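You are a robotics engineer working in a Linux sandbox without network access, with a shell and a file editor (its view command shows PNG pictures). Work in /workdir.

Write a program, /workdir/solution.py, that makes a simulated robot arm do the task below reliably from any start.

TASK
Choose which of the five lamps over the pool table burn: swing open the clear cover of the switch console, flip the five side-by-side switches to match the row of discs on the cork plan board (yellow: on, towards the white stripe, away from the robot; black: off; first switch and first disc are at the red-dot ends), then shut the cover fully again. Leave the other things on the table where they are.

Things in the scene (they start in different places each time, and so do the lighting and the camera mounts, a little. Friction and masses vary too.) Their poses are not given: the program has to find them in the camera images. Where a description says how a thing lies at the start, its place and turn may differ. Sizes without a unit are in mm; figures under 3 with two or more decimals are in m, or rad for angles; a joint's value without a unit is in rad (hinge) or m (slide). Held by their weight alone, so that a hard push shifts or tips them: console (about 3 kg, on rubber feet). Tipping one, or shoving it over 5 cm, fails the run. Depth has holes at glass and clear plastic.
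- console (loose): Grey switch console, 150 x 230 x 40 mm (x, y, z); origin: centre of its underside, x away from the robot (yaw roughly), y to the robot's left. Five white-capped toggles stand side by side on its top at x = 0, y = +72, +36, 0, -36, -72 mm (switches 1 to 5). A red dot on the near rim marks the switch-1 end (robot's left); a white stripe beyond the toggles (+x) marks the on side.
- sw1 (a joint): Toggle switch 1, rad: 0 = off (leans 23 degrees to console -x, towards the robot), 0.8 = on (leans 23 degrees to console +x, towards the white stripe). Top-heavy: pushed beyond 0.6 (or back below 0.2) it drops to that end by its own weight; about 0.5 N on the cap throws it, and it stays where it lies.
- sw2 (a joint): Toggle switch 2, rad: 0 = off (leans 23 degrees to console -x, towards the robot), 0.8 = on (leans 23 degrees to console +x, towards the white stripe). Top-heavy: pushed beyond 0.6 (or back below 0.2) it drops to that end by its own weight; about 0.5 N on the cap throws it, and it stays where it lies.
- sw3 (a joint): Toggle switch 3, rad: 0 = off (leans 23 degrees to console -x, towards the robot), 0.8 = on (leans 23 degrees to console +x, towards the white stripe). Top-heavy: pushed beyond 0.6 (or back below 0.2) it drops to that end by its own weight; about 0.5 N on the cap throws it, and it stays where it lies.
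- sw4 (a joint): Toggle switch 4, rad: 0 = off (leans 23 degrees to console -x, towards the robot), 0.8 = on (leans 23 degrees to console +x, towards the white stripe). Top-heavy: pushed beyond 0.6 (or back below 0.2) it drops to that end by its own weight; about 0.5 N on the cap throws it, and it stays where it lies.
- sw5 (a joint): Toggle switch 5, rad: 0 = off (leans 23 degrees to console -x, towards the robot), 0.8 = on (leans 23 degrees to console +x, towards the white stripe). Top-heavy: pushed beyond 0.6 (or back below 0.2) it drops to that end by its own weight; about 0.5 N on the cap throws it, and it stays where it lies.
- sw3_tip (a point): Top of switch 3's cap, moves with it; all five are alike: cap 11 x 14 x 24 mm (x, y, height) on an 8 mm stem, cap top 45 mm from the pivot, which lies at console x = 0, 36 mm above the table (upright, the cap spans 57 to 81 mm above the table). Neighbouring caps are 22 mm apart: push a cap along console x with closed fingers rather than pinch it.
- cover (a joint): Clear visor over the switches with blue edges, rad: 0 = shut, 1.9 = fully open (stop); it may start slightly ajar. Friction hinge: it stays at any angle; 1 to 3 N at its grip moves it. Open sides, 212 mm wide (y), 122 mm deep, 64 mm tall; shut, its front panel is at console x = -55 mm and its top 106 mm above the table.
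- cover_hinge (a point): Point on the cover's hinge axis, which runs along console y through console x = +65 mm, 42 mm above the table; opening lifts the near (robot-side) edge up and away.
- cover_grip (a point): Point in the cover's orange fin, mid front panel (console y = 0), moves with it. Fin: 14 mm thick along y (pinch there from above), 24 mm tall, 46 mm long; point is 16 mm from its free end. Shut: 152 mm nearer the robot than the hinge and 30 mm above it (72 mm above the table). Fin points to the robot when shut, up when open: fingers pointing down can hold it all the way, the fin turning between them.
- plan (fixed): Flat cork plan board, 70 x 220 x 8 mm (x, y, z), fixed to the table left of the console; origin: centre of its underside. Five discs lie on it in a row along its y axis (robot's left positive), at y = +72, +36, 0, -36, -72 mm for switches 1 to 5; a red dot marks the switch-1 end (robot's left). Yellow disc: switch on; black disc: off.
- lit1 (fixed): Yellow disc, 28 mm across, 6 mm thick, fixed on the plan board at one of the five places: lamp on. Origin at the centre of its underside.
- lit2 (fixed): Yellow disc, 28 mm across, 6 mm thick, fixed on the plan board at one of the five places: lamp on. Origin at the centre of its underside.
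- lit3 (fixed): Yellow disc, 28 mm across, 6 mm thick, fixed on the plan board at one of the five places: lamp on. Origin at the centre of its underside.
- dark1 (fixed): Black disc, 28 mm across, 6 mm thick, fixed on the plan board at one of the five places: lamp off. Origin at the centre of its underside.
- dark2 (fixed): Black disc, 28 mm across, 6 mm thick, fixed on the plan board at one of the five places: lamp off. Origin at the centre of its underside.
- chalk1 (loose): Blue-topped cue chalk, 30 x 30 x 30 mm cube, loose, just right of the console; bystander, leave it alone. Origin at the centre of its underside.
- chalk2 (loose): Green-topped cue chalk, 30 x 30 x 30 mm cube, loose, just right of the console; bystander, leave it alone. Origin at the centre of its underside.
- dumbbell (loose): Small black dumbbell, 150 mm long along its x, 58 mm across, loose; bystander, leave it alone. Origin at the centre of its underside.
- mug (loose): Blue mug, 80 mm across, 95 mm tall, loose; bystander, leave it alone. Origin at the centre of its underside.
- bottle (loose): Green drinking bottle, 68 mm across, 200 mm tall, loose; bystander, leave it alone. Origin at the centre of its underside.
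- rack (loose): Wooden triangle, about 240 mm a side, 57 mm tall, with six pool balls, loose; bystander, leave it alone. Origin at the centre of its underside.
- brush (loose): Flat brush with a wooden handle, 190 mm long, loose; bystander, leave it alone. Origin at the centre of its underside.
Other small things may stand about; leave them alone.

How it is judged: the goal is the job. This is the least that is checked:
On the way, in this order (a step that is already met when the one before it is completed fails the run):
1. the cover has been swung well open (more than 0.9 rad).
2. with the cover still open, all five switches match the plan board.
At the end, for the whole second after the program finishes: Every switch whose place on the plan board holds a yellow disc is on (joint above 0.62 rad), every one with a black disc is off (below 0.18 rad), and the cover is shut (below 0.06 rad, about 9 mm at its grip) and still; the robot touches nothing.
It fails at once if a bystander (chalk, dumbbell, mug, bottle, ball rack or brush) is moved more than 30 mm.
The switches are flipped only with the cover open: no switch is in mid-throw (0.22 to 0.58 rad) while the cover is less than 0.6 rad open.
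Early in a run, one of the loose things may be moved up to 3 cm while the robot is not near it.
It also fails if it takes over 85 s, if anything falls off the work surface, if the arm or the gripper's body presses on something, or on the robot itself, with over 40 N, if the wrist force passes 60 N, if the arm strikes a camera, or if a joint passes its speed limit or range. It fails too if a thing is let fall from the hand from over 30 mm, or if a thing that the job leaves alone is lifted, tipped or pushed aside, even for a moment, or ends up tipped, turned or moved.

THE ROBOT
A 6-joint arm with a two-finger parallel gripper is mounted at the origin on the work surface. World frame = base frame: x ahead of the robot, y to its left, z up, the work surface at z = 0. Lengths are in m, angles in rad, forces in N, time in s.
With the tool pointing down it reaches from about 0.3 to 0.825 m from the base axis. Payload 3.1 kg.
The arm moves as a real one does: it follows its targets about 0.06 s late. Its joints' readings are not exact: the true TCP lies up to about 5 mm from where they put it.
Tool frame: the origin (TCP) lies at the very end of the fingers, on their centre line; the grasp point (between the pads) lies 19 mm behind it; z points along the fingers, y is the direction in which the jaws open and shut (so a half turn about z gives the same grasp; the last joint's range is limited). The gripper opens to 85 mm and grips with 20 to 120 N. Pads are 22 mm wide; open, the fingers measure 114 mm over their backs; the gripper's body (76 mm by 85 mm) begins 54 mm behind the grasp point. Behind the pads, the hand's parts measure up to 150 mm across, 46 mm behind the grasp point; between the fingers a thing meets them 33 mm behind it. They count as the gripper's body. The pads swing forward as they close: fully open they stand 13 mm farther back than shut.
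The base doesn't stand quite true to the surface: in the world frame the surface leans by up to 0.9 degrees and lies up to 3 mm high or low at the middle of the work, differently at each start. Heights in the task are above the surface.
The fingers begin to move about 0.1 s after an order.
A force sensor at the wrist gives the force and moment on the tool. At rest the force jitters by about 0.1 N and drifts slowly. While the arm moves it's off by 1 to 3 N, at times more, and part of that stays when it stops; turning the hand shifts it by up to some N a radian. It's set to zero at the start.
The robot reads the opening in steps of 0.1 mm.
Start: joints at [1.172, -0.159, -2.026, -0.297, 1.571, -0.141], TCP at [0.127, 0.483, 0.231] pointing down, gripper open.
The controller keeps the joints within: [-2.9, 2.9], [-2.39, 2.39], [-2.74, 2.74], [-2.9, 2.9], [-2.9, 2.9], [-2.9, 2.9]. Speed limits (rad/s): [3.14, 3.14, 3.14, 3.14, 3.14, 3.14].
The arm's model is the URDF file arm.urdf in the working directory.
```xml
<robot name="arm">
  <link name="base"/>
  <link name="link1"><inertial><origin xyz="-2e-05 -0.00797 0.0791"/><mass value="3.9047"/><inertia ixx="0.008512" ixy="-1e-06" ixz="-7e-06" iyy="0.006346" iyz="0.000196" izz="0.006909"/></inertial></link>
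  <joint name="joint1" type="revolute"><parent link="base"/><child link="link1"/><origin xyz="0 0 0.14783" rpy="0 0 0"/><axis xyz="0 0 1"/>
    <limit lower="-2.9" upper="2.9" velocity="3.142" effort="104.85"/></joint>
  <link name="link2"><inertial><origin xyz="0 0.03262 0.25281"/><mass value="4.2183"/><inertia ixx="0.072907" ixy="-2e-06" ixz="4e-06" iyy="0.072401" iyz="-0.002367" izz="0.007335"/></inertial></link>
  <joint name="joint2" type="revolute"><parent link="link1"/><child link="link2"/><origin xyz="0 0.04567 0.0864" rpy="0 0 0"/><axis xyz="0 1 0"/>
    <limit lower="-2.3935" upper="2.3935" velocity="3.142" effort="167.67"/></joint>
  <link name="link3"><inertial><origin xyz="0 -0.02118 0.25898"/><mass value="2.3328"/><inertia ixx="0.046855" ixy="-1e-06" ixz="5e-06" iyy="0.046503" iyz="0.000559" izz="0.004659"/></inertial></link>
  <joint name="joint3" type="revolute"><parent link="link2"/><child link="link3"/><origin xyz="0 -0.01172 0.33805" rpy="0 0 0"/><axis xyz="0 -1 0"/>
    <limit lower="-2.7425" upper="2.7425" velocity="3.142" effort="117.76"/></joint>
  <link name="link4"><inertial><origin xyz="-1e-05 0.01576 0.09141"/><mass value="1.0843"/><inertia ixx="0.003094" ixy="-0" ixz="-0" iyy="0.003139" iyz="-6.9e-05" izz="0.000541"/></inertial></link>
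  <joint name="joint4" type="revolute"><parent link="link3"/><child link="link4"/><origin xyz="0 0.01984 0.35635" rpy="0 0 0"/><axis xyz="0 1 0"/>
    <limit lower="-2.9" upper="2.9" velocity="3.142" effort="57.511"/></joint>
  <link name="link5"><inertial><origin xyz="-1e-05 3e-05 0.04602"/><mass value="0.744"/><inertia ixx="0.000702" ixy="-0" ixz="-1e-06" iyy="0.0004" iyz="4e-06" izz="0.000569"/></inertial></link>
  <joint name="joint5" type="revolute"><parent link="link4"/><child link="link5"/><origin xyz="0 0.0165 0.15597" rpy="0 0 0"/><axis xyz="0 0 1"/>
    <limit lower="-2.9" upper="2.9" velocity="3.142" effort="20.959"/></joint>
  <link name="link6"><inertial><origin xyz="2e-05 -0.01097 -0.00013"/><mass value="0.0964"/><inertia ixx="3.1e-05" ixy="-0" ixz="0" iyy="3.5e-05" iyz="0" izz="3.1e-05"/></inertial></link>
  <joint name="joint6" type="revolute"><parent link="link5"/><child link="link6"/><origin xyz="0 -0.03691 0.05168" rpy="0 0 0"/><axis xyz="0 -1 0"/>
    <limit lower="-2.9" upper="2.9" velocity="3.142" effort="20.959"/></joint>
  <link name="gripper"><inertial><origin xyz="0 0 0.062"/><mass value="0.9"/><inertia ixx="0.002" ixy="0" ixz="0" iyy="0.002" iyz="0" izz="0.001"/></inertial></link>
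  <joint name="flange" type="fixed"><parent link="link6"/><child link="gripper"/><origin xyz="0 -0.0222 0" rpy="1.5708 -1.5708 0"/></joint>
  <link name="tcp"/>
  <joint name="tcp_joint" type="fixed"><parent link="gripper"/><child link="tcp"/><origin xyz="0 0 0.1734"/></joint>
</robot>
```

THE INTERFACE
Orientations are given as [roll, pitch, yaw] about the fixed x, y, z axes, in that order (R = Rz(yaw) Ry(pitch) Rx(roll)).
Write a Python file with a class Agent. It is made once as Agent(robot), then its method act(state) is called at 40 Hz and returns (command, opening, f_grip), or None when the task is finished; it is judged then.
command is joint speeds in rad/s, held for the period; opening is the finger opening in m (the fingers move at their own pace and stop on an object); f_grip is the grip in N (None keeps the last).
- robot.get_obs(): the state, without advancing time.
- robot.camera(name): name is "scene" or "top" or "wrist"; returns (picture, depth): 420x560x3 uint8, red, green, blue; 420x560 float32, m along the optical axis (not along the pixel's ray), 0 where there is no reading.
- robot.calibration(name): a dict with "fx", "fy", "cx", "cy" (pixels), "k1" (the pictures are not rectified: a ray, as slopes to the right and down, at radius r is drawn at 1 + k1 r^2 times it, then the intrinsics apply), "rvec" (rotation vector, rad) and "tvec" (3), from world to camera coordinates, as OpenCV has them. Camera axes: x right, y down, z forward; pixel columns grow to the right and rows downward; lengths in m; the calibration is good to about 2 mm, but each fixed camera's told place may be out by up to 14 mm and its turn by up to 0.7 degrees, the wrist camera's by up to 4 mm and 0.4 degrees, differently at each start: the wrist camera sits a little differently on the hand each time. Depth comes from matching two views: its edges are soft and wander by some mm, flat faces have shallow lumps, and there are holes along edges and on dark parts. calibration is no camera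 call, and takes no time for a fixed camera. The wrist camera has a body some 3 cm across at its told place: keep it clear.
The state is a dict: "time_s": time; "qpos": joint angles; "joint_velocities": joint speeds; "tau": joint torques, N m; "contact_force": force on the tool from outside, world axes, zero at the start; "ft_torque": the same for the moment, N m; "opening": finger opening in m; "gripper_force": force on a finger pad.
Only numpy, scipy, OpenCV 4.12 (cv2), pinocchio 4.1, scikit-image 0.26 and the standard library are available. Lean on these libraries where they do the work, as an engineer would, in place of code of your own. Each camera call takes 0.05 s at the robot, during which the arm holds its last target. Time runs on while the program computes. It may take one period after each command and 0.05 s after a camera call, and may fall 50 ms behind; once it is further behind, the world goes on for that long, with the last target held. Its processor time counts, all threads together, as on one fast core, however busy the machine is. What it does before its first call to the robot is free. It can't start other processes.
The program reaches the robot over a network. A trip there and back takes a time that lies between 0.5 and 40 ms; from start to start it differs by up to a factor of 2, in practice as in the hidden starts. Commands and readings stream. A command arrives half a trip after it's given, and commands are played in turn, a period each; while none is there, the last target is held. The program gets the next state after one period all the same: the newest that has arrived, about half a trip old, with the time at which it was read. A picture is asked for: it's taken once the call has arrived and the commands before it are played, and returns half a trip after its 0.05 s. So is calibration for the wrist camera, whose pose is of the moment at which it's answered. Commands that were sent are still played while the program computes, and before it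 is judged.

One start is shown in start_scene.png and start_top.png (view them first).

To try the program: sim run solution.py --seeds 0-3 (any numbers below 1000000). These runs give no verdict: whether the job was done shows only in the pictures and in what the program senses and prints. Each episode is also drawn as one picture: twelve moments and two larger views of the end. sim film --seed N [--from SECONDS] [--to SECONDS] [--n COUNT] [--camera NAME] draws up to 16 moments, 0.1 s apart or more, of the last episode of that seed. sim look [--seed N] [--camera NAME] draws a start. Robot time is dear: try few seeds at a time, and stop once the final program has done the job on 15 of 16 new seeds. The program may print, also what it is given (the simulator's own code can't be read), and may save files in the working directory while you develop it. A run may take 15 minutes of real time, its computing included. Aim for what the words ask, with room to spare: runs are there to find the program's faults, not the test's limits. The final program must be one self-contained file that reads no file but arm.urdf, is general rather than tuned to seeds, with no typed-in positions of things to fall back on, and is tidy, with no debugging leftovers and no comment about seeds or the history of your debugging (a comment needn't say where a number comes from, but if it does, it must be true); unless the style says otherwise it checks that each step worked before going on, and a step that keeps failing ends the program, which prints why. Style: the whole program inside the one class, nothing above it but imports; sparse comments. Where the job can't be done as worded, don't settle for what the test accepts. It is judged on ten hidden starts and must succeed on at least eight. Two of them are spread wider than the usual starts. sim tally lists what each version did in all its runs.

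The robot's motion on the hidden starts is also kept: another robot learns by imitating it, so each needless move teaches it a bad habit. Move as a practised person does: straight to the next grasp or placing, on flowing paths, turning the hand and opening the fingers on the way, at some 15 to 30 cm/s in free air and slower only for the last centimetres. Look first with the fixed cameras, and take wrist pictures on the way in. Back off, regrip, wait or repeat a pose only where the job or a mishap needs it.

View /workdir/start_scene.png

View /workdir/start_top.png

```bash
cd /workdir; ls -la; cat arm.urdf | head -50; sim --help; sim run --help; sim look --help; sim film --help; nproc; python3 -c "import matplotlib; print('mpl')"
```

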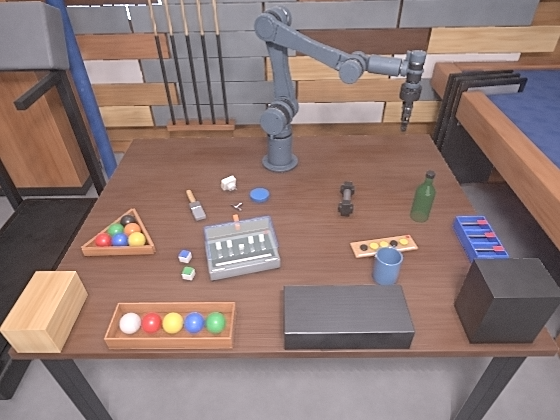

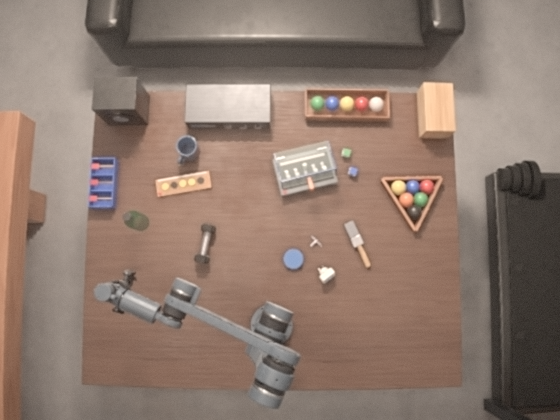

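```text
total 640
drwxr-xr-x  3 agent agent   4096 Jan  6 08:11 .
drwxr-xr-x 23 root  root    4096 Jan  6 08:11 ..
-rw-r--r--  1 agent agent   3044 Jan  1  1970 arm.urdf
drwxr-xr-x  2 agent agent   4096 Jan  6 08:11 pics
-rw-r--r--  1 agent agent 333989 Jan  1  1970 start_scene.png
-rw-r--r--  1 agent agent 301677 Jan  1  1970 start_top.png
<robot name="arm">
  <link name="base"/>
  <link name="link1"><inertial><origin xyz="-2e-05 -0.00797 0.0791"/><mass value="3.9047"/><inertia ixx="0.008512" ixy="-1e-06" ixz="-7e-06" iyy="0.006346" iyz="0.000196" izz="0.006909"/></inertial></link>
  <joint name="joint1" type="revolute"><parent link="base"/><child link="link1"/><origin xyz="0 0 0.14783" rpy="0 0 0"/><axis xyz="0 0 1"/>
    <limit lower="-2.9" upper="2.9" velocity="3.142" effort="104.85"/></joint>
  <link name="link2"><inertial><origin xyz="0 0.03262 0.25281"/><mass value="4.2183"/><inertia ixx="0.072907" ixy="-2e-06" ixz="4e-06" iyy="0.072401" iyz="-0.002367" izz="0.007335"/></inertial></link>
  <joint name="joint2" type="revolute"><parent link="link1"/><child link="link2"/><origin xyz="0 0.04567 0.0864" rpy="0 0 0"/><axis xyz="0 1 0"/>
    <limit lower="-2.3935" upper="2.3935" velocity="3.142" effort="167.67"/></joint>
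  <link name="link3"><inertial><origin xyz="0 -0.02118 0.25898"/><mass value="2.3328"/><inertia ixx="0.046855" ixy="-1e-06" ixz="5e-06" iyy="0.046503" iyz="0.000559" izz="0.004659"/></inertial></link>
  <joint name="joint3" type="revolute"><parent link="link2"/><child link="link3"/><origin xyz="0 -0.01172 0.33805" rpy="0 0 0"/><axis xyz="0 -1 0"/>
    <limit lower="-2.7425" upper="2.7425" velocity="3.142" effort="117.76"/></joint>
  <link name="link4"><inertial><origin xyz="-1e-05 0.01576 0.09141"/><mass value="1.0843"/><inertia ixx="0.003094" ixy="-0" ixz="-0" iyy="0.003139" iyz="-6.9e-05" izz="0.000541"/></inertial></link>
  <joint name="joint4" type="revolute"><parent link="link3"/><child link="link4"/><origin xyz="0 0.01984 0.35635" rpy="0 0 0"/><axis xyz="0 1 0"/>
    <limit lower="-2.9" upper="2.9" velocity="3.142" effort="57.511"/></joint>
  <link name="link5"><inertial><origin xyz="-1e-05 3e-05 0.04602"/><mass value="0.744"/><inertia ixx="0.000702" ixy="-0" ixz="-1e-06" iyy="0.0004" iyz="4e-06" izz="0.000569"/></inertial></link>
  <joint name="joint5" type="revolute"><parent link="link4"/><child link="link5"/><origin xyz="0 0.0165 0.15597" rpy="0 0 0"/><axis xyz="0 0 1"/>
    <limit lower="-2.9" upper="2.9" velocity="3.142" effort="20.959"/></joint>
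  <link name="link6"><inertial><origin xyz="2e-05 -0.01097 -0.00013"/><mass value="0.0964"/><inertia ixx="3.1e-05" ixy="-0" ixz="0" iyy="3.5e-05" iyz="0" izz="3.1e-05"/></inertial></link>
  <joint name="joint6" type="revolute"><parent link="link5"/><child link="link6"/><origin xyz="0 -0.03691 0.05168" rpy="0 0 0"/><axis xyz="0 -1 0"/>
    <limit lower="-2.9" upper="2.9" velocity="3.142" effort="20.959"/></joint>
  <link name="gripper"><inertial><origin xyz="0 0 0.062"/><mass value="0.9"/><inertia ixx="0.002" ixy="0" ixz="0" iyy="0.002" iyz="0" izz="0.001"/></inertial></link>
  <joint name="flange" type="fixed"><parent link="link6"/><child link="gripper"/><origin xyz="0 -0.0222 0" rpy="1.5708 -1.5708 0"/></joint>
  <link name="tcp"/>
  <joint name="tcp_joint" type="fixed"><parent link="gripper"/><child link="tcp"/><origin xyz="0 0 0.1734"/></joint>
</robot>usage: sim [-h] {run,look,film,tally} ...

positional arguments:
  {run,look,film,tally}

options:
  -h, --help            show this help message and exit
usage: sim run [-h] [--seeds SEEDS] [--film] program

positional arguments:
  program

options:
  -h, --help     show this help message and exit
  --seeds SEEDS
  --film
usage: sim look [-h] [--seed SEED] [--camera CAMERA]

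options:
  -h, --help       show this help message and exit
  --seed SEED
  --camera CAMERA
usage: sim film [-h] [--seed SEED] [--from START] [--to STOP] [--n N]
                [--camera CAMERA]

options:
  -h, --help       show this help message and exit
  --seed SEED
  --from START
  --to STOP
  --n N
  --camera CAMERA
4
Traceback (most recent call last):
  File "<string>", line 1, in <module>
    import matplotlib; print('mpl')
    ^^^^^^^^^^^^^^^^^
ModuleNotFoundError: No module named 'matplotlib'
```

```bash
cd /workdir; mkdir -p data dev; cat > dev/grab.py <<'E'
import numpy as np, pickle, time, os
class Agent:
    def __init__(s, robot):
        s.r=robot
    def act(s, st):
        d={'st':st}
        for n in ['scene','top','wrist']:
            d[n]=(s.r.camera(n), s.r.calibration(n))
        k=len([f for f in os.listdir('data') if f.startswith('g')])
        pickle.dump(d,open('data/g%d_%d.pkl'%(k,int(time.time()*1000)%100000),'wb'))
        print(st, [d[n][1] for n in ['scene','top','wrist']])
        return None
E
time sim run dev/grab.py --seeds 0-0; ls data pics; sim look --seed 1 --camera top; sim look --seed 0 --camera wrist; sim tally
```

```text
seed 0: ran (1.47 s)
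  peaks (forces smoothed over 0.04 s; joint_speed as a share of its limit): {'wrist_N': 0.07, 'joint_speed': 0.0}
  printed:
    {'time_s': 0.0, 'qpos': array([ 1.17242148, -0.1585012 , -2.03288031, -0.28942121,  1.57264843,
           -0.14104138]), 'joint_velocities': array([ 1.08897137e-04, -9.28760826e-04, -8.26647502e-05, -6.03546894e-04,
           -3.97058034e-04,  3.03316350e-05]), 'tau': array([ 1.87390237e-02, -2.36312156e+01,  1.82087219e+01, -4.47047672e+00,
           -5.48574525e-03,  1.73626723e-02]), 'contact_force': array([0., 0., 0.]), 'ft_torque': array([-8.59414402e-05, -1.20922352e-03,  7.31471883e-04]), 'gripper_force': 0.0, 'opening': 0.08539799999999999} [{'fx': 390.8489077020573, 'fy': 390.8489077020573, 'cx': 276.0549396077869, 'cy': 212.60466338029173, 'k1': -0.006402375896413487, 'rvec': array([ 1.64841893,  1.72196124, -0.80594137]), 'tvec': array([ 0.03994404, -0.1926383 ,  1.80271256])}, {'fx': 500.83918140548536, 'fy': 500.83918140548536, 'cx': 281.1771769881432, 'cy': 203.2440859810678, 'k1': -0.1491543544196153, 'rvec': array([ 2.15337742, -2.14310029,  0.13507313]), 'tvec': array([-0.02926842,  0.45822201,  1.93893176])}, {'fx': 289.69026729297343, 'fy': 289.69026729297343, 'cx': 278.24448971024367, 'cy': 205.4607360774487, 'k1': -0.053545709349413856, 'rvec': array([-2.82211917,  0.36415352,  0.05876931]), 'tvec': array([-0.0223137 ,  0.43581623,  0.51972243])}]
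1 run
data:
g0_95531.pkl

pics:
picture: /workdir/pics/look_1.png
picture: /workdir/pics/look_2.png
version 1, dev/grab.py: 1 runs, on seeds 0; peak wrist force 0 N, highest fall 0 mm, largest shift of a thing to be left alone 0 mm
The program as it stands hasn't run.

real	0m3.745s
user	0m0.026s
sys	0m0.005s
```

View /workdir/pics/look_1.png

View /workdir/pics/look_2.png

```bash
cd /workdir; cat > dev/v.py <<'E'
import pickle,cv2,numpy as np,glob
d=pickle.load(open(glob.glob('data/g0*')[0],'rb'))
out=[]
for n in ['scene','top']:
    (im,dp),c=d[n]
    R=cv2.Rodrigues(c['rvec'])[0]; print(n,-R.T@c['tvec'],R)
    v,u=np.mgrid[:420,:560]
    p=cv2.undistortPoints(np.stack([u,v],-1).reshape(-1,1,2).astype(float),np.array([[c['fx'],0,c['cx']],[0,c['fy'],c['cy']],[0,0,1]]),np.array([c['k1'],0,0,0])).reshape(420,560,2)
    P=(np.dstack([p,np.ones((420,560))])*dp[...,None]-c['tvec'])@R
    h=cv2.applyColorMap(np.clip((P[...,2]+.02)/.15*255,0,255).astype(np.uint8),cv2.COLORMAP_TURBO);h[dp==0]=0
    out.append(np.hstack([im[...,::-1],h]))
cv2.imwrite('pics/a.png',cv2.resize(np.vstack(out),None,fx=1.5,fy=1.5,interpolation=cv2.INTER_CUBIC))
(im,dp),c=d['wrist']
R=cv2.Rodrigues(c['rvec'])[0]; print(-R.T@c['tvec'],R)
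import pinocchio as pin
m=pin.buildModelFromUrdf('arm.urdf');da=m.createData();pin.framesForwardKinematics(m,da,d['st']['qpos']);T=da.oMf[m.getFrameId('tcp')];print(T)
print(T.inverse()*pin.SE3(R.T,-R.T@c['tvec']))
E
python3 dev/v.py
```

View /workdir/pics/a.png

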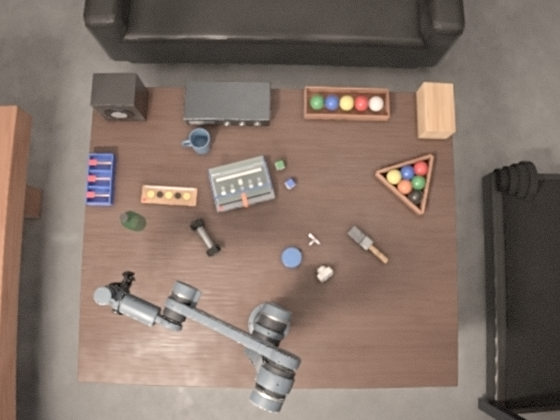

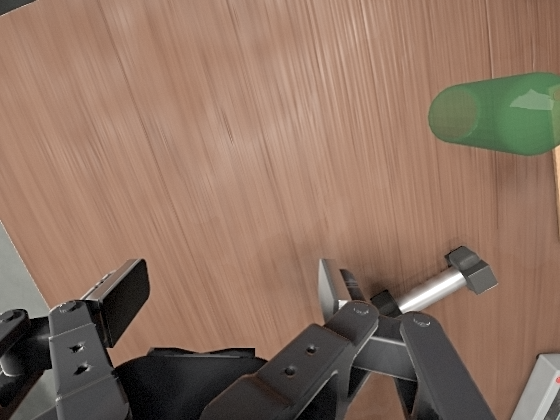

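```text
scene [ 1.52855547 -0.00848949  0.97566578] [[-0.03372828  0.99921881  0.02059553]
 [ 0.62429527  0.03715621 -0.78030432]
 [-0.78046    -0.01346063 -0.62506079]]
top [ 0.19550599 -0.04403425  1.98245273] [[ 0.0053183  -0.99995408 -0.00797172]
 [-0.99104019 -0.00420663 -0.13349773]
 [ 0.13345807  0.00861028 -0.99101706]]
[0.16733067 0.54467154 0.36861695] [[ 0.96713416 -0.25425116 -0.00280543]
 [-0.24222571 -0.92463403  0.29390239]
 [-0.07731902 -0.28356349 -0.95583132]]
  R =
   0.254469    0.967054   -0.007204
   0.966983   -0.254543  -0.0123328
 -0.0137602 -0.00382783   -0.999898
  p = 0.125299 0.480017 0.226088

  R =
 0.000288137    -0.959788    -0.280724
    0.999999 -1.16025e-05   0.00106608
 -0.00102646    -0.280724     0.959788
  p = 0.0712548 0.0236438 -0.143615
```

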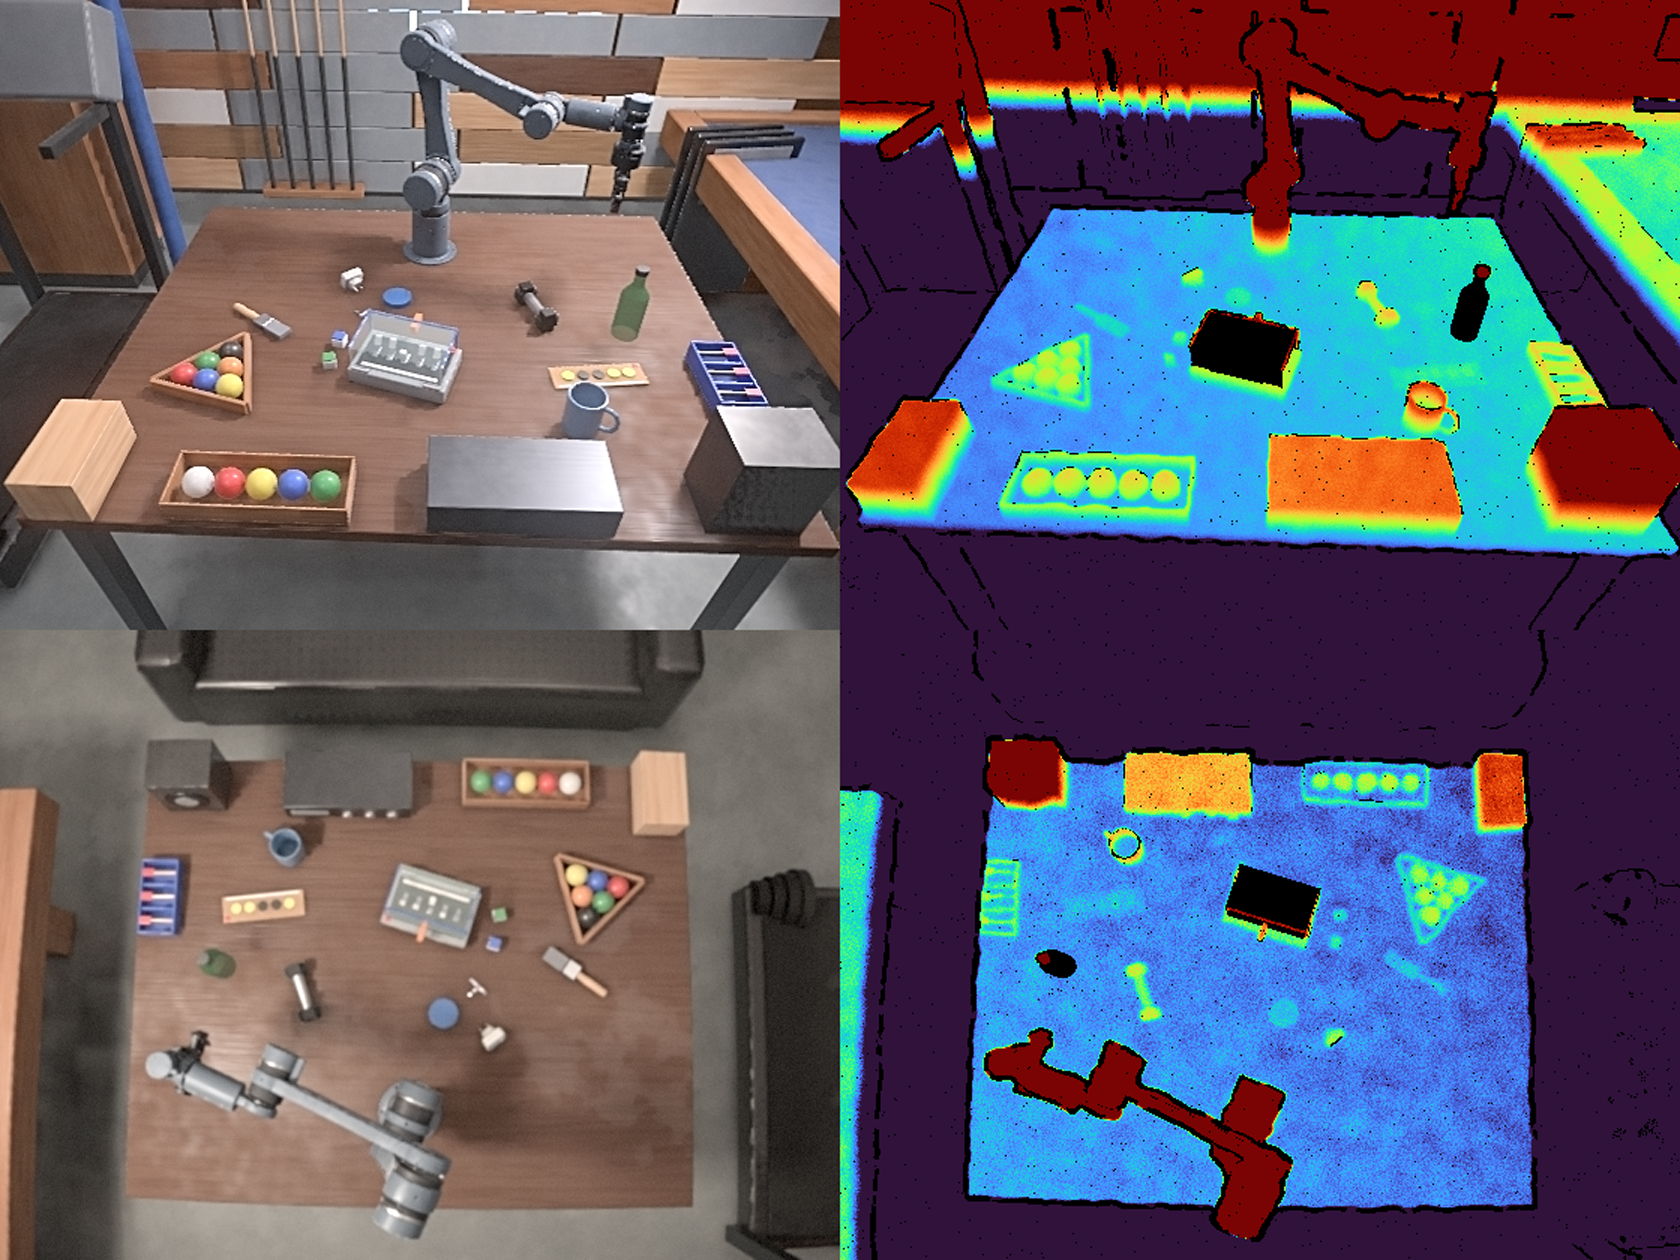

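```bash
cd /workdir; for s in 2 3 4 5 6 7 8 9 10 11 12 13; do sim look --seed $s --camera top; done > /tmp/l.txt; python3 - <<'E'
import cv2,numpy as np
fs=[l.split()[-1] for l in open('/tmp/l.txt')]
ims=[cv2.resize(cv2.imread(f)[70:310,70:470],None,fx=1.5,fy=1.5,interpolation=cv2.INTER_CUBIC) for f in fs]
cv2.imwrite('pics/a.png',np.vstack([np.hstack(ims[i:i+3]) for i in range(0,12,3)]))
import pickle,glob
d=pickle.load(open(glob.glob('data/g0*')[0],'rb'))
a=d['top'][0][0][140:230,140:340,::-1];b=d['scene'][0][0][195:285,220:440,::-1]
cv2.imwrite('pics/b.png',np.vstack([cv2.resize(a,(1400,630),interpolation=cv2.INTER_CUBIC),cv2.resize(b,(1400,573),interpolation=cv2.INTER_CUBIC)]))
E
```

View /workdir/pics/a.png

View /workdir/pics/b.png

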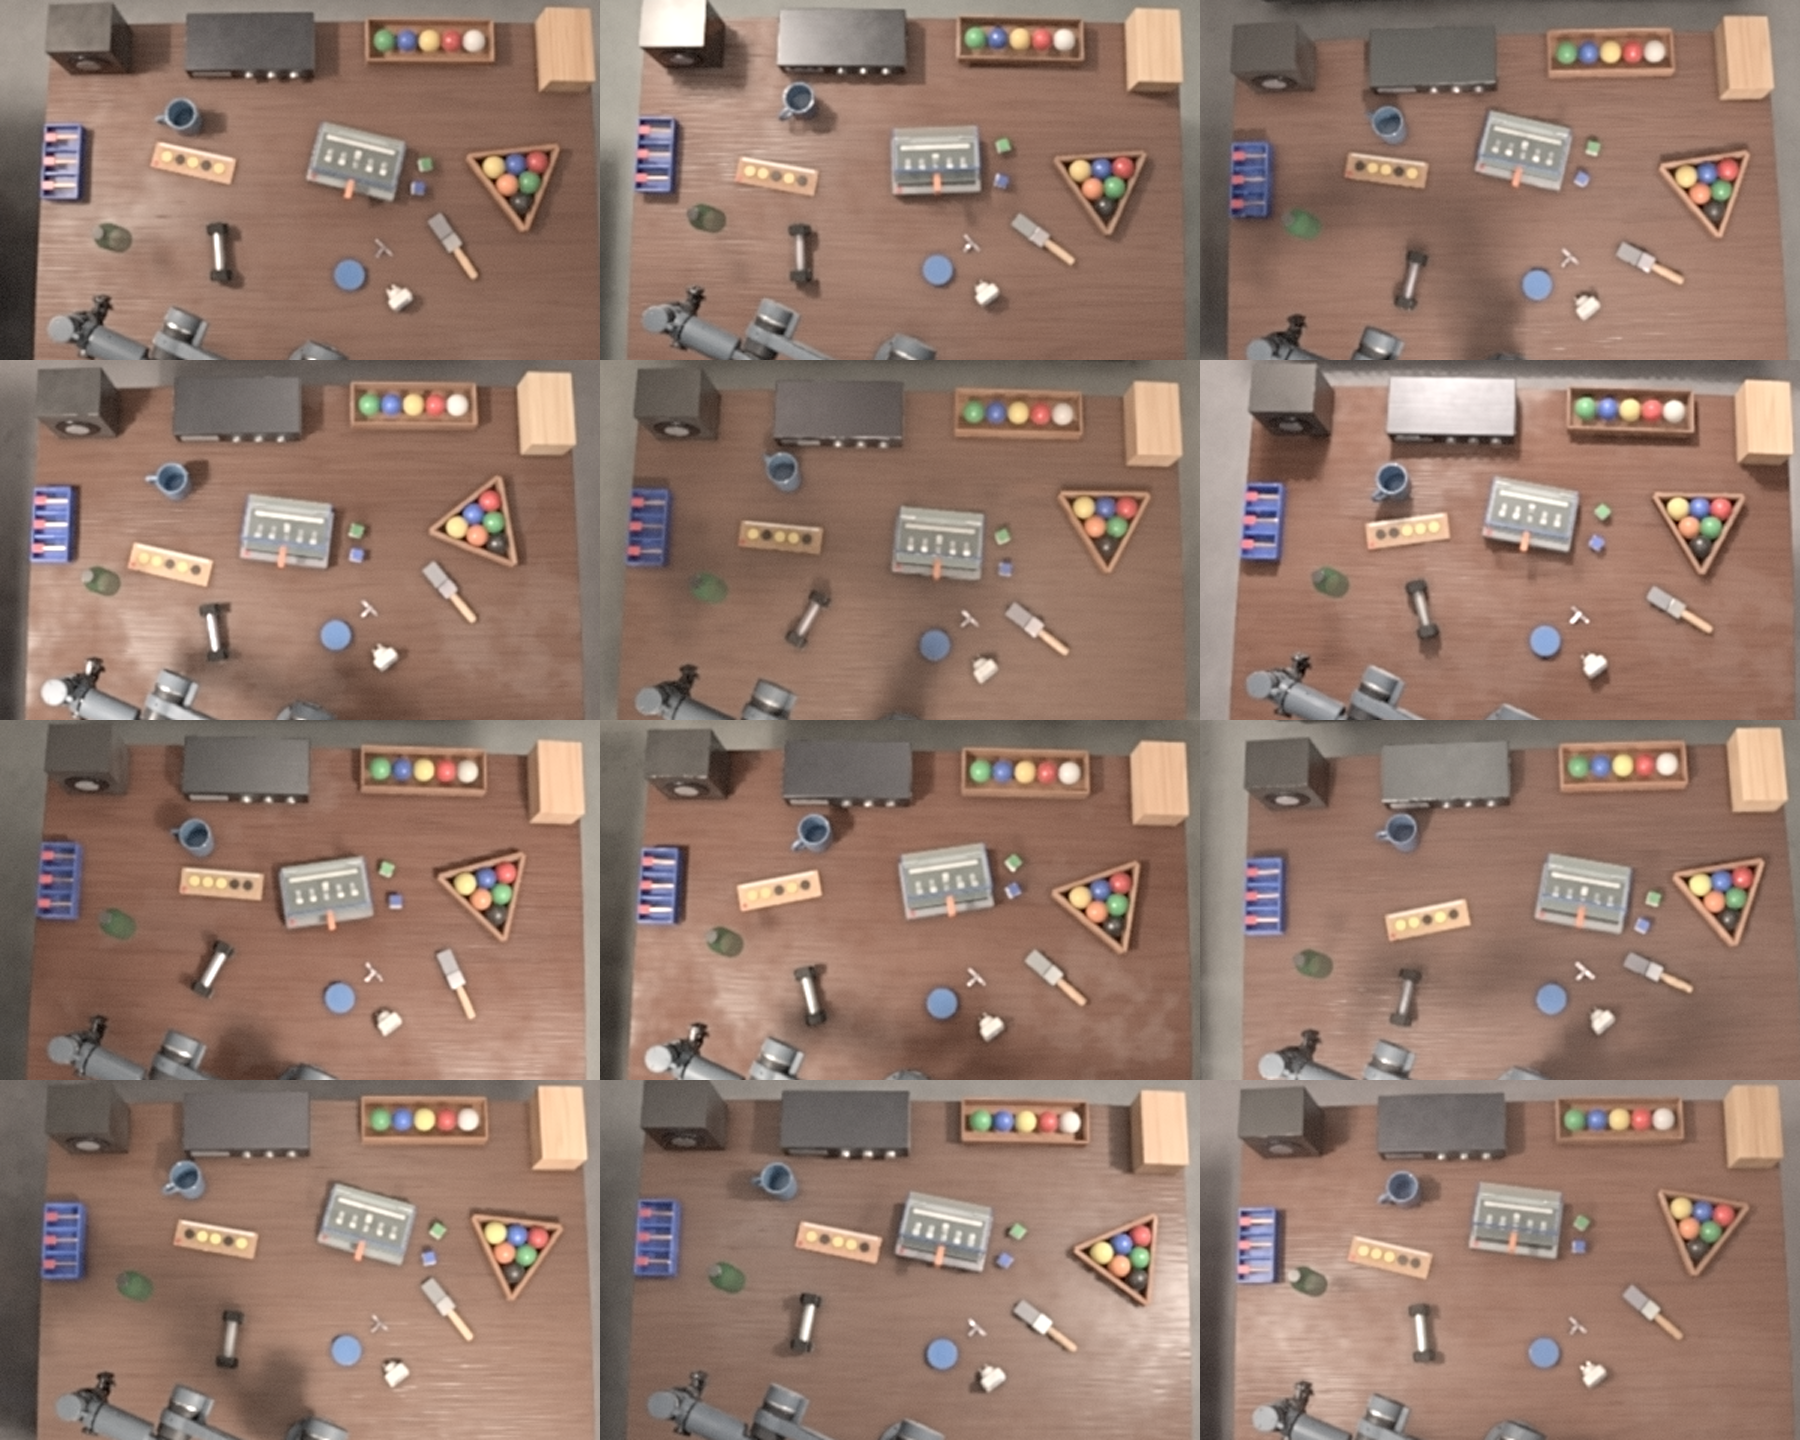

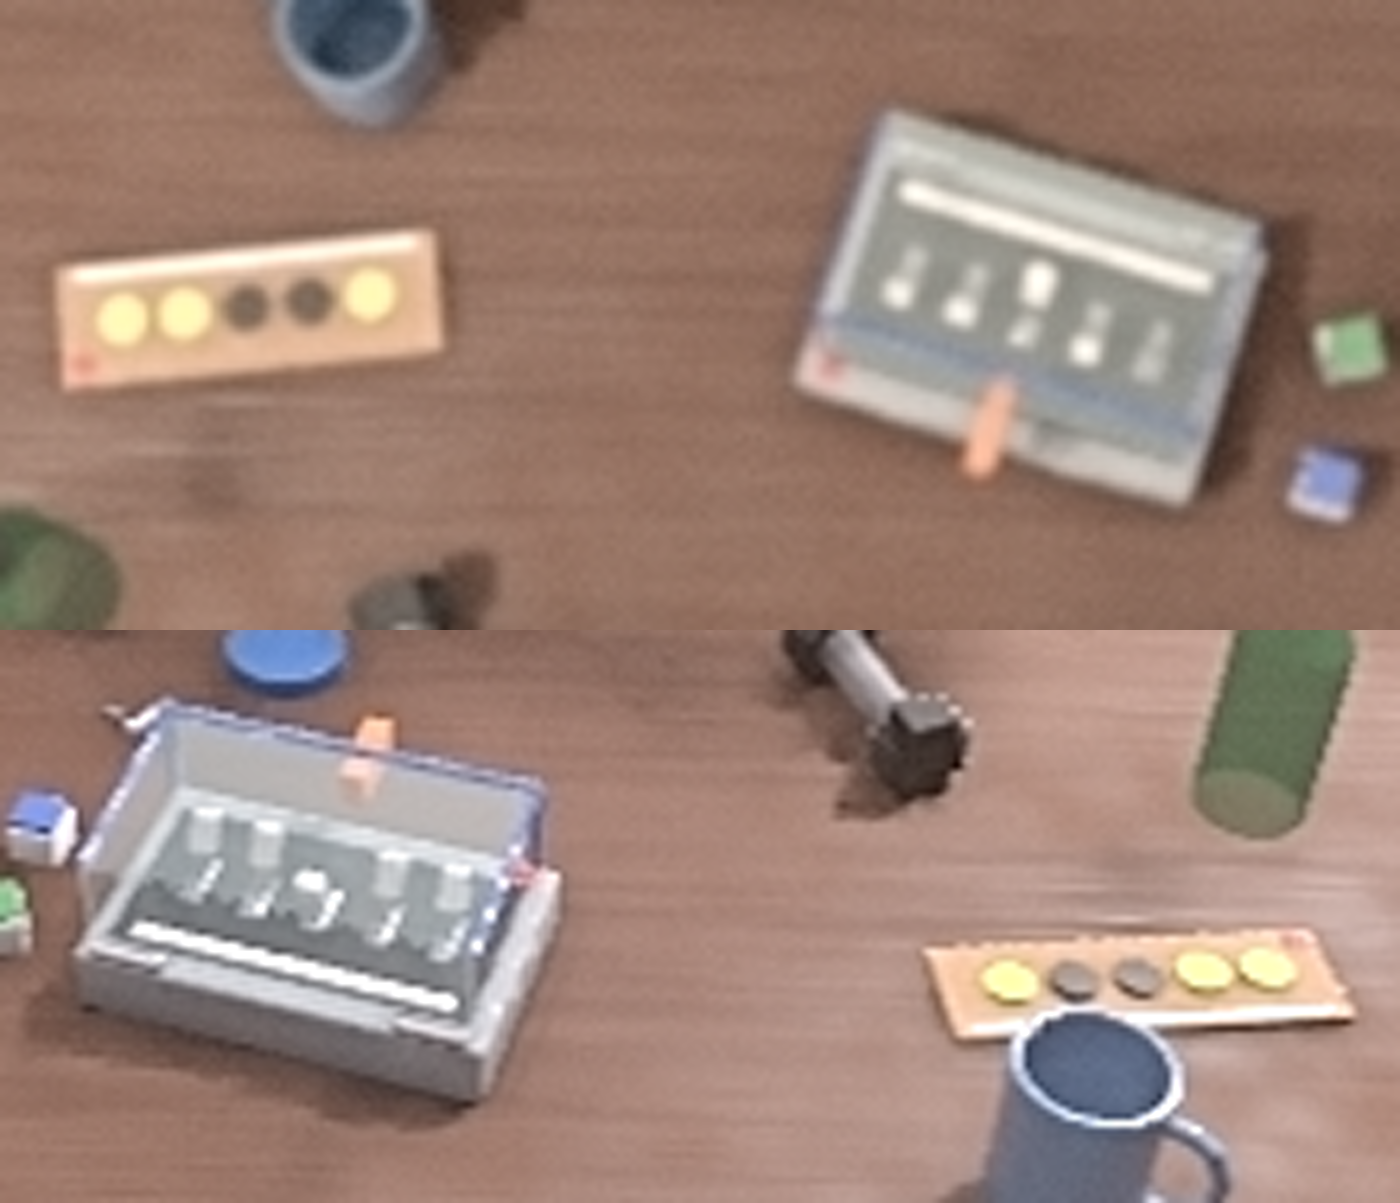

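```bash
cd /workdir; cat > dev/explore.py <<'E'
import numpy as np, pickle, time, os, cv2, pinocchio as pin
from scipy.spatial.transform import Rotation as Rot
class Agent:
    def __init__(s, robot):
        s.r=robot
        s.m=pin.buildModelFromUrdf('arm.urdf'); s.d=s.m.createData(); s.f=s.m.getFrameId('tcp')
        s.g=s.run(); s.op=.085; s.log=[]; s.D={}
    def fk(s,q):
        pin.framesForwardKinematics(s.m,s.d,q); T=s.d.oMf[s.f]; return T.translation.copy(),T.rotation.copy()
    def step(s,p,R):
        q=s.q.copy()
        for _ in range(3):
            p0,R0=s.fk(q)
            J=pin.computeFrameJacobian(s.m,s.d,q,s.f,pin.LOCAL_WORLD_ALIGNED)
            q+=np.linalg.solve(J,np.r_[p-p0,pin.log3(R@R0.T)])
        v=(q-s.q)*40; s.q=q
        s.log.append((s.st,q.copy()))
        return v,s.op,20.
    def move(s,p,R,T):
        p0,R0=s.fk(s.q); w=pin.log3(R@R0.T)
        for t in np.linspace(0,1,int(T*40)+1)[1:]:
            u=t**3*(10-15*t+6*t*t)
            yield s.step(p0+u*(p-p0),pin.exp3(u*w)@R0)
    def shot(s,key,n):
        a=s.r.get_obs(); im=s.r.camera(n); b=s.r.get_obs(); c=s.r.calibration(n); e=s.r.get_obs()
        s.D[key]=dict(im=im[0],dp=im[1],c=c,a=a,b=b,e=e,q=s.q.copy())
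        print(key,a['time_s'],b['time_s'],e['time_s'],np.round(b['qpos']-s.q,4),np.round(e['qpos']-s.q,4))
        return im[0],im[1],c
    def act(s,st):
        s.st=st
        return next(s.g,None)
    def run(s):
        s.q=s.st['qpos'].copy()
        s.shot('scene','scene'); s.shot('w0','wrist')
        im,dp,c=s.shot('top','top')
        R=cv2.Rodrigues(c['rvec'])[0]; o=-R.T@c['tvec']
        hole=cv2.morphologyEx((dp==0).astype(np.uint8),cv2.MORPH_OPEN,np.ones((9,9),np.uint8))
        n,l,stt,_=cv2.connectedComponentsWithStats(hole); k=1+np.argmax(stt[1:,4])
        v,u=np.nonzero(l==k)
        p=cv2.undistortPoints(np.stack([u,v],-1).reshape(-1,1,2).astype(float),np.array([[c['fx'],0,c['cx']],[0,c['fy'],c['cy']],[0,0,1]]),np.array([c['k1'],0,0,0])).reshape(-1,2)
        d=np.c_[p,np.ones(len(p))]@R; P=o+d*((.106-o[2])/d[:,2])[:,None]
        m=P.mean(0); e=np.linalg.eigh(np.cov(P[:,:2].T))[1][:,0]; e*=np.sign(e[0]); yaw=np.arctan2(e[1],e[0]); print(m,yaw)
        Rc=Rot.from_euler('z',yaw).as_matrix(); m[2]=0; s.D['rough']=(m,yaw)
        Rt=Rc@Rot.from_euler('y',-.2).as_matrix()@np.diag([1.,-1,-1])
        s.op=.045
        yield from s.move(m+Rc@[-.085,0,.19],Rt,2.5)
        s.shot('w1','wrist')
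        yield from s.move(m+Rc@[-.085,0,.19],Rt,.4)
        s.shot('w2','wrist');s.shot('s2','scene')
        yield from s.move(m+Rc@[-.085,0,.14],Rt,.8)
        yield from s.move(m+Rc@[-.085,0,.14],Rt,.2)
        s.shot('w3','wrist')
        s.op=0
        yield from s.move(m+Rc@[-.045,0.036,.14],Rt,.8)
        yield from s.move(m+Rc@[-.045,0.036,.14],Rt,.2)
        s.shot('w4','wrist')
        s.D['log']=s.log
        pickle.dump(s.D,open('data/e_%d.pkl'%(int(time.time()*1000)%10000000),'wb'))
E
sim run dev/explore.py --seeds 0-2; ls data; python3 - <<'E'
import pickle,glob,cv2,numpy as np
D=pickle.load(open(sorted(glob.glob('data/e_*'))[0],'rb'))
def dv(d):
    h=cv2.applyColorMap(np.clip((d-.05)/.35*255,0,255).astype(np.uint8),cv2.COLORMAP_TURBO);h[d==0]=0;return h
cv2.imwrite('pics/a.png',cv2.resize(np.vstack([np.hstack([D[k]['im'][...,::-1],dv(D[k]['dp'])]) for k in ['w2','w3','w4']]),None,fx=1.5,fy=1.5,interpolation=cv2.INTER_CUBIC))
E
```

View /workdir/pics/a.png

```text
seed 0: ran (6.65 s)
  peaks (forces smoothed over 0.04 s; joint_speed as a share of its limit): {'wrist_N': 1.84, 'joint_speed': 0.4}
  printed:
    scene 0.0 0.05 0.05 [-0. -0. -0. -0. -0.  0.] [-0. -0. -0. -0. -0.  0.]
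    w0 0.05 0.1083 0.1083 [-0.     -0.0001 -0.     -0.     -0.      0.0001] [-0.     -0.0001 -0.     -0.     -0.      0.0001]
    top 0.1083 0.1667 0.1667 [ 0.     -0.0001 -0.      0.      0.      0.0001] [ 0.     -0.0001 -0.      0.      0.      0.0001]
    [ 0.54526399 -0.05445875  0.106     ] -0.29489848167603766
    w1 2.6667 2.7167 2.725 [-0.0024 -0.0017  0.005  -0.0069 -0.0024 -0.    ] [-0.0024 -0.0016  0.0051 -0.007  -0.0024 -0.    ]
    w2 3.125 3.175 3.1833 [-0.0024 -0.0002  0.0065 -0.0073 -0.002   0.    ] [-0.0024 -0.0002  0.0066 -0.0073 -0.0019  0.    ]
    s2 3.1833 3.2333 3.2333 [-0.0024 -0.0001  0.0066 -0.0073 -0.0019  0.0001] [-0.0024 -0.0001  0.0066 -0.0073 -0.0019  0.0001]
    w3 4.2333 4.2833 4.2917 [-0.0004  0.0003  0.0079 -0.0076 -0.0019  0.    ] [-0.0004  0.0002  0.0078 -0.0076 -0.0019  0.    ]
    w4 5.2917 5.3417 5.35 [ 0.0012  0.0001  0.0061 -0.0077 -0.0013  0.0001] [ 0.0012  0.0002  0.0062 -0.0077 -0.0013  0.0001]
seed 1: ran (6.65 s)
  peaks (forces smoothed over 0.04 s; joint_speed as a share of its limit): {'wrist_N': 1.55, 'joint_speed': 0.29}
  printed:
    scene 0.0 0.05 0.05 [ 0. -0.  0.  0. -0. -0.] [ 0. -0.  0.  0. -0. -0.]
    w0 0.05 0.1083 0.1083 [-0.     -0.0001 -0.      0.     -0.     -0.    ] [-0.     -0.0001 -0.      0.     -0.     -0.    ]
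    top 0.1083 0.1667 0.1667 [ 0.     -0.0001  0.      0.     -0.     -0.    ] [ 0.     -0.0001  0.      0.     -0.     -0.    ]
    [0.54392471 0.14358636 0.106     ] 0.26893308517973036
    w1 2.6667 2.7167 2.725 [-0.0045 -0.0008  0.0058 -0.0072 -0.0033 -0.    ] [-0.0045 -0.0008  0.0059 -0.0073 -0.0033 -0.0001]
    w2 3.125 3.175 3.175 [-0.0044 -0.0001  0.0066 -0.0073 -0.0024 -0.    ] [-0.0044 -0.0001  0.0066 -0.0073 -0.0024 -0.    ]
    s2 3.175 3.2333 3.2333 [-0.0044 -0.0002  0.0066 -0.0073 -0.0023  0.    ] [-0.0044 -0.0002  0.0066 -0.0073 -0.0023  0.    ]
    w3 4.2333 4.2833 4.2917 [-0.0044  0.0002  0.0079 -0.0076 -0.0022 -0.    ] [-0.0044  0.0002  0.0078 -0.0076 -0.0022 -0.    ]
    w4 5.2917 5.3417 5.35 [ 0.0036  0.0002  0.0064 -0.0074 -0.0016  0.0001] [ 0.0034  0.0002  0.0064 -0.0074 -0.0016  0.0001]
seed 2: ran (6.65 s)
  peaks (forces smoothed over 0.04 s; joint_speed as a share of its limit): {'wrist_N': 2.09, 'joint_speed': 0.45}
  printed:
    scene 0.0 0.05 0.05 [-0.     -0.0001  0.     -0.      0.     -0.    ] [-0.     -0.0001  0.     -0.      0.     -0.    ]
    w0 0.05 0.1083 0.1083 [-0.     -0.0001  0.0001 -0.      0.     -0.    ] [-0.     -0.0001  0.0001 -0.      0.     -0.    ]
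    top 0.1083 0.1667 0.1667 [-0.     -0.0001  0.0001 -0.      0.     -0.    ] [-0.     -0.0001  0.0001 -0.      0.     -0.    ]
    [ 0.56412429 -0.10335663  0.106     ] -0.2517888908710385
    w1 2.6667 2.7167 2.725 [-0.0016 -0.002  -0.0012 -0.007  -0.0023 -0.0002] [-0.0016 -0.0019 -0.0011 -0.007  -0.0023 -0.0002]
    w2 3.125 3.175 3.1833 [-0.0016 -0.0002  0.0001 -0.0075 -0.0016 -0.0001] [-0.0016 -0.0002  0.0001 -0.0075 -0.0016 -0.0001]
    s2 3.1833 3.2333 3.2333 [-0.0012 -0.0001  0.0001 -0.0075 -0.0016 -0.0001] [-0.0012 -0.0001  0.0001 -0.0075 -0.0016 -0.0001]
    w3 4.2333 4.2917 4.2917 [ 0.0006  0.0002  0.0013 -0.0079 -0.0016 -0.    ] [ 0.0006  0.0002  0.0013 -0.0079 -0.0016 -0.    ]
    w4 5.2917 5.3417 5.35 [ 0.0063  0.0001 -0.0001 -0.0099 -0.0007  0.0001] [ 0.0063  0.0001 -0.0001 -0.0099 -0.0007  0.0001]
seed 0 drawn, picture: /workdir/pics/film_4_0.png
seed 1 drawn, picture: /workdir/pics/film_4_1.png
seed 2 drawn, picture: /workdir/pics/film_4_2.png
3 run
e_3359588.pkl
e_3359689.pkl
e_3359988.pkl
g0_95531.pkl
```

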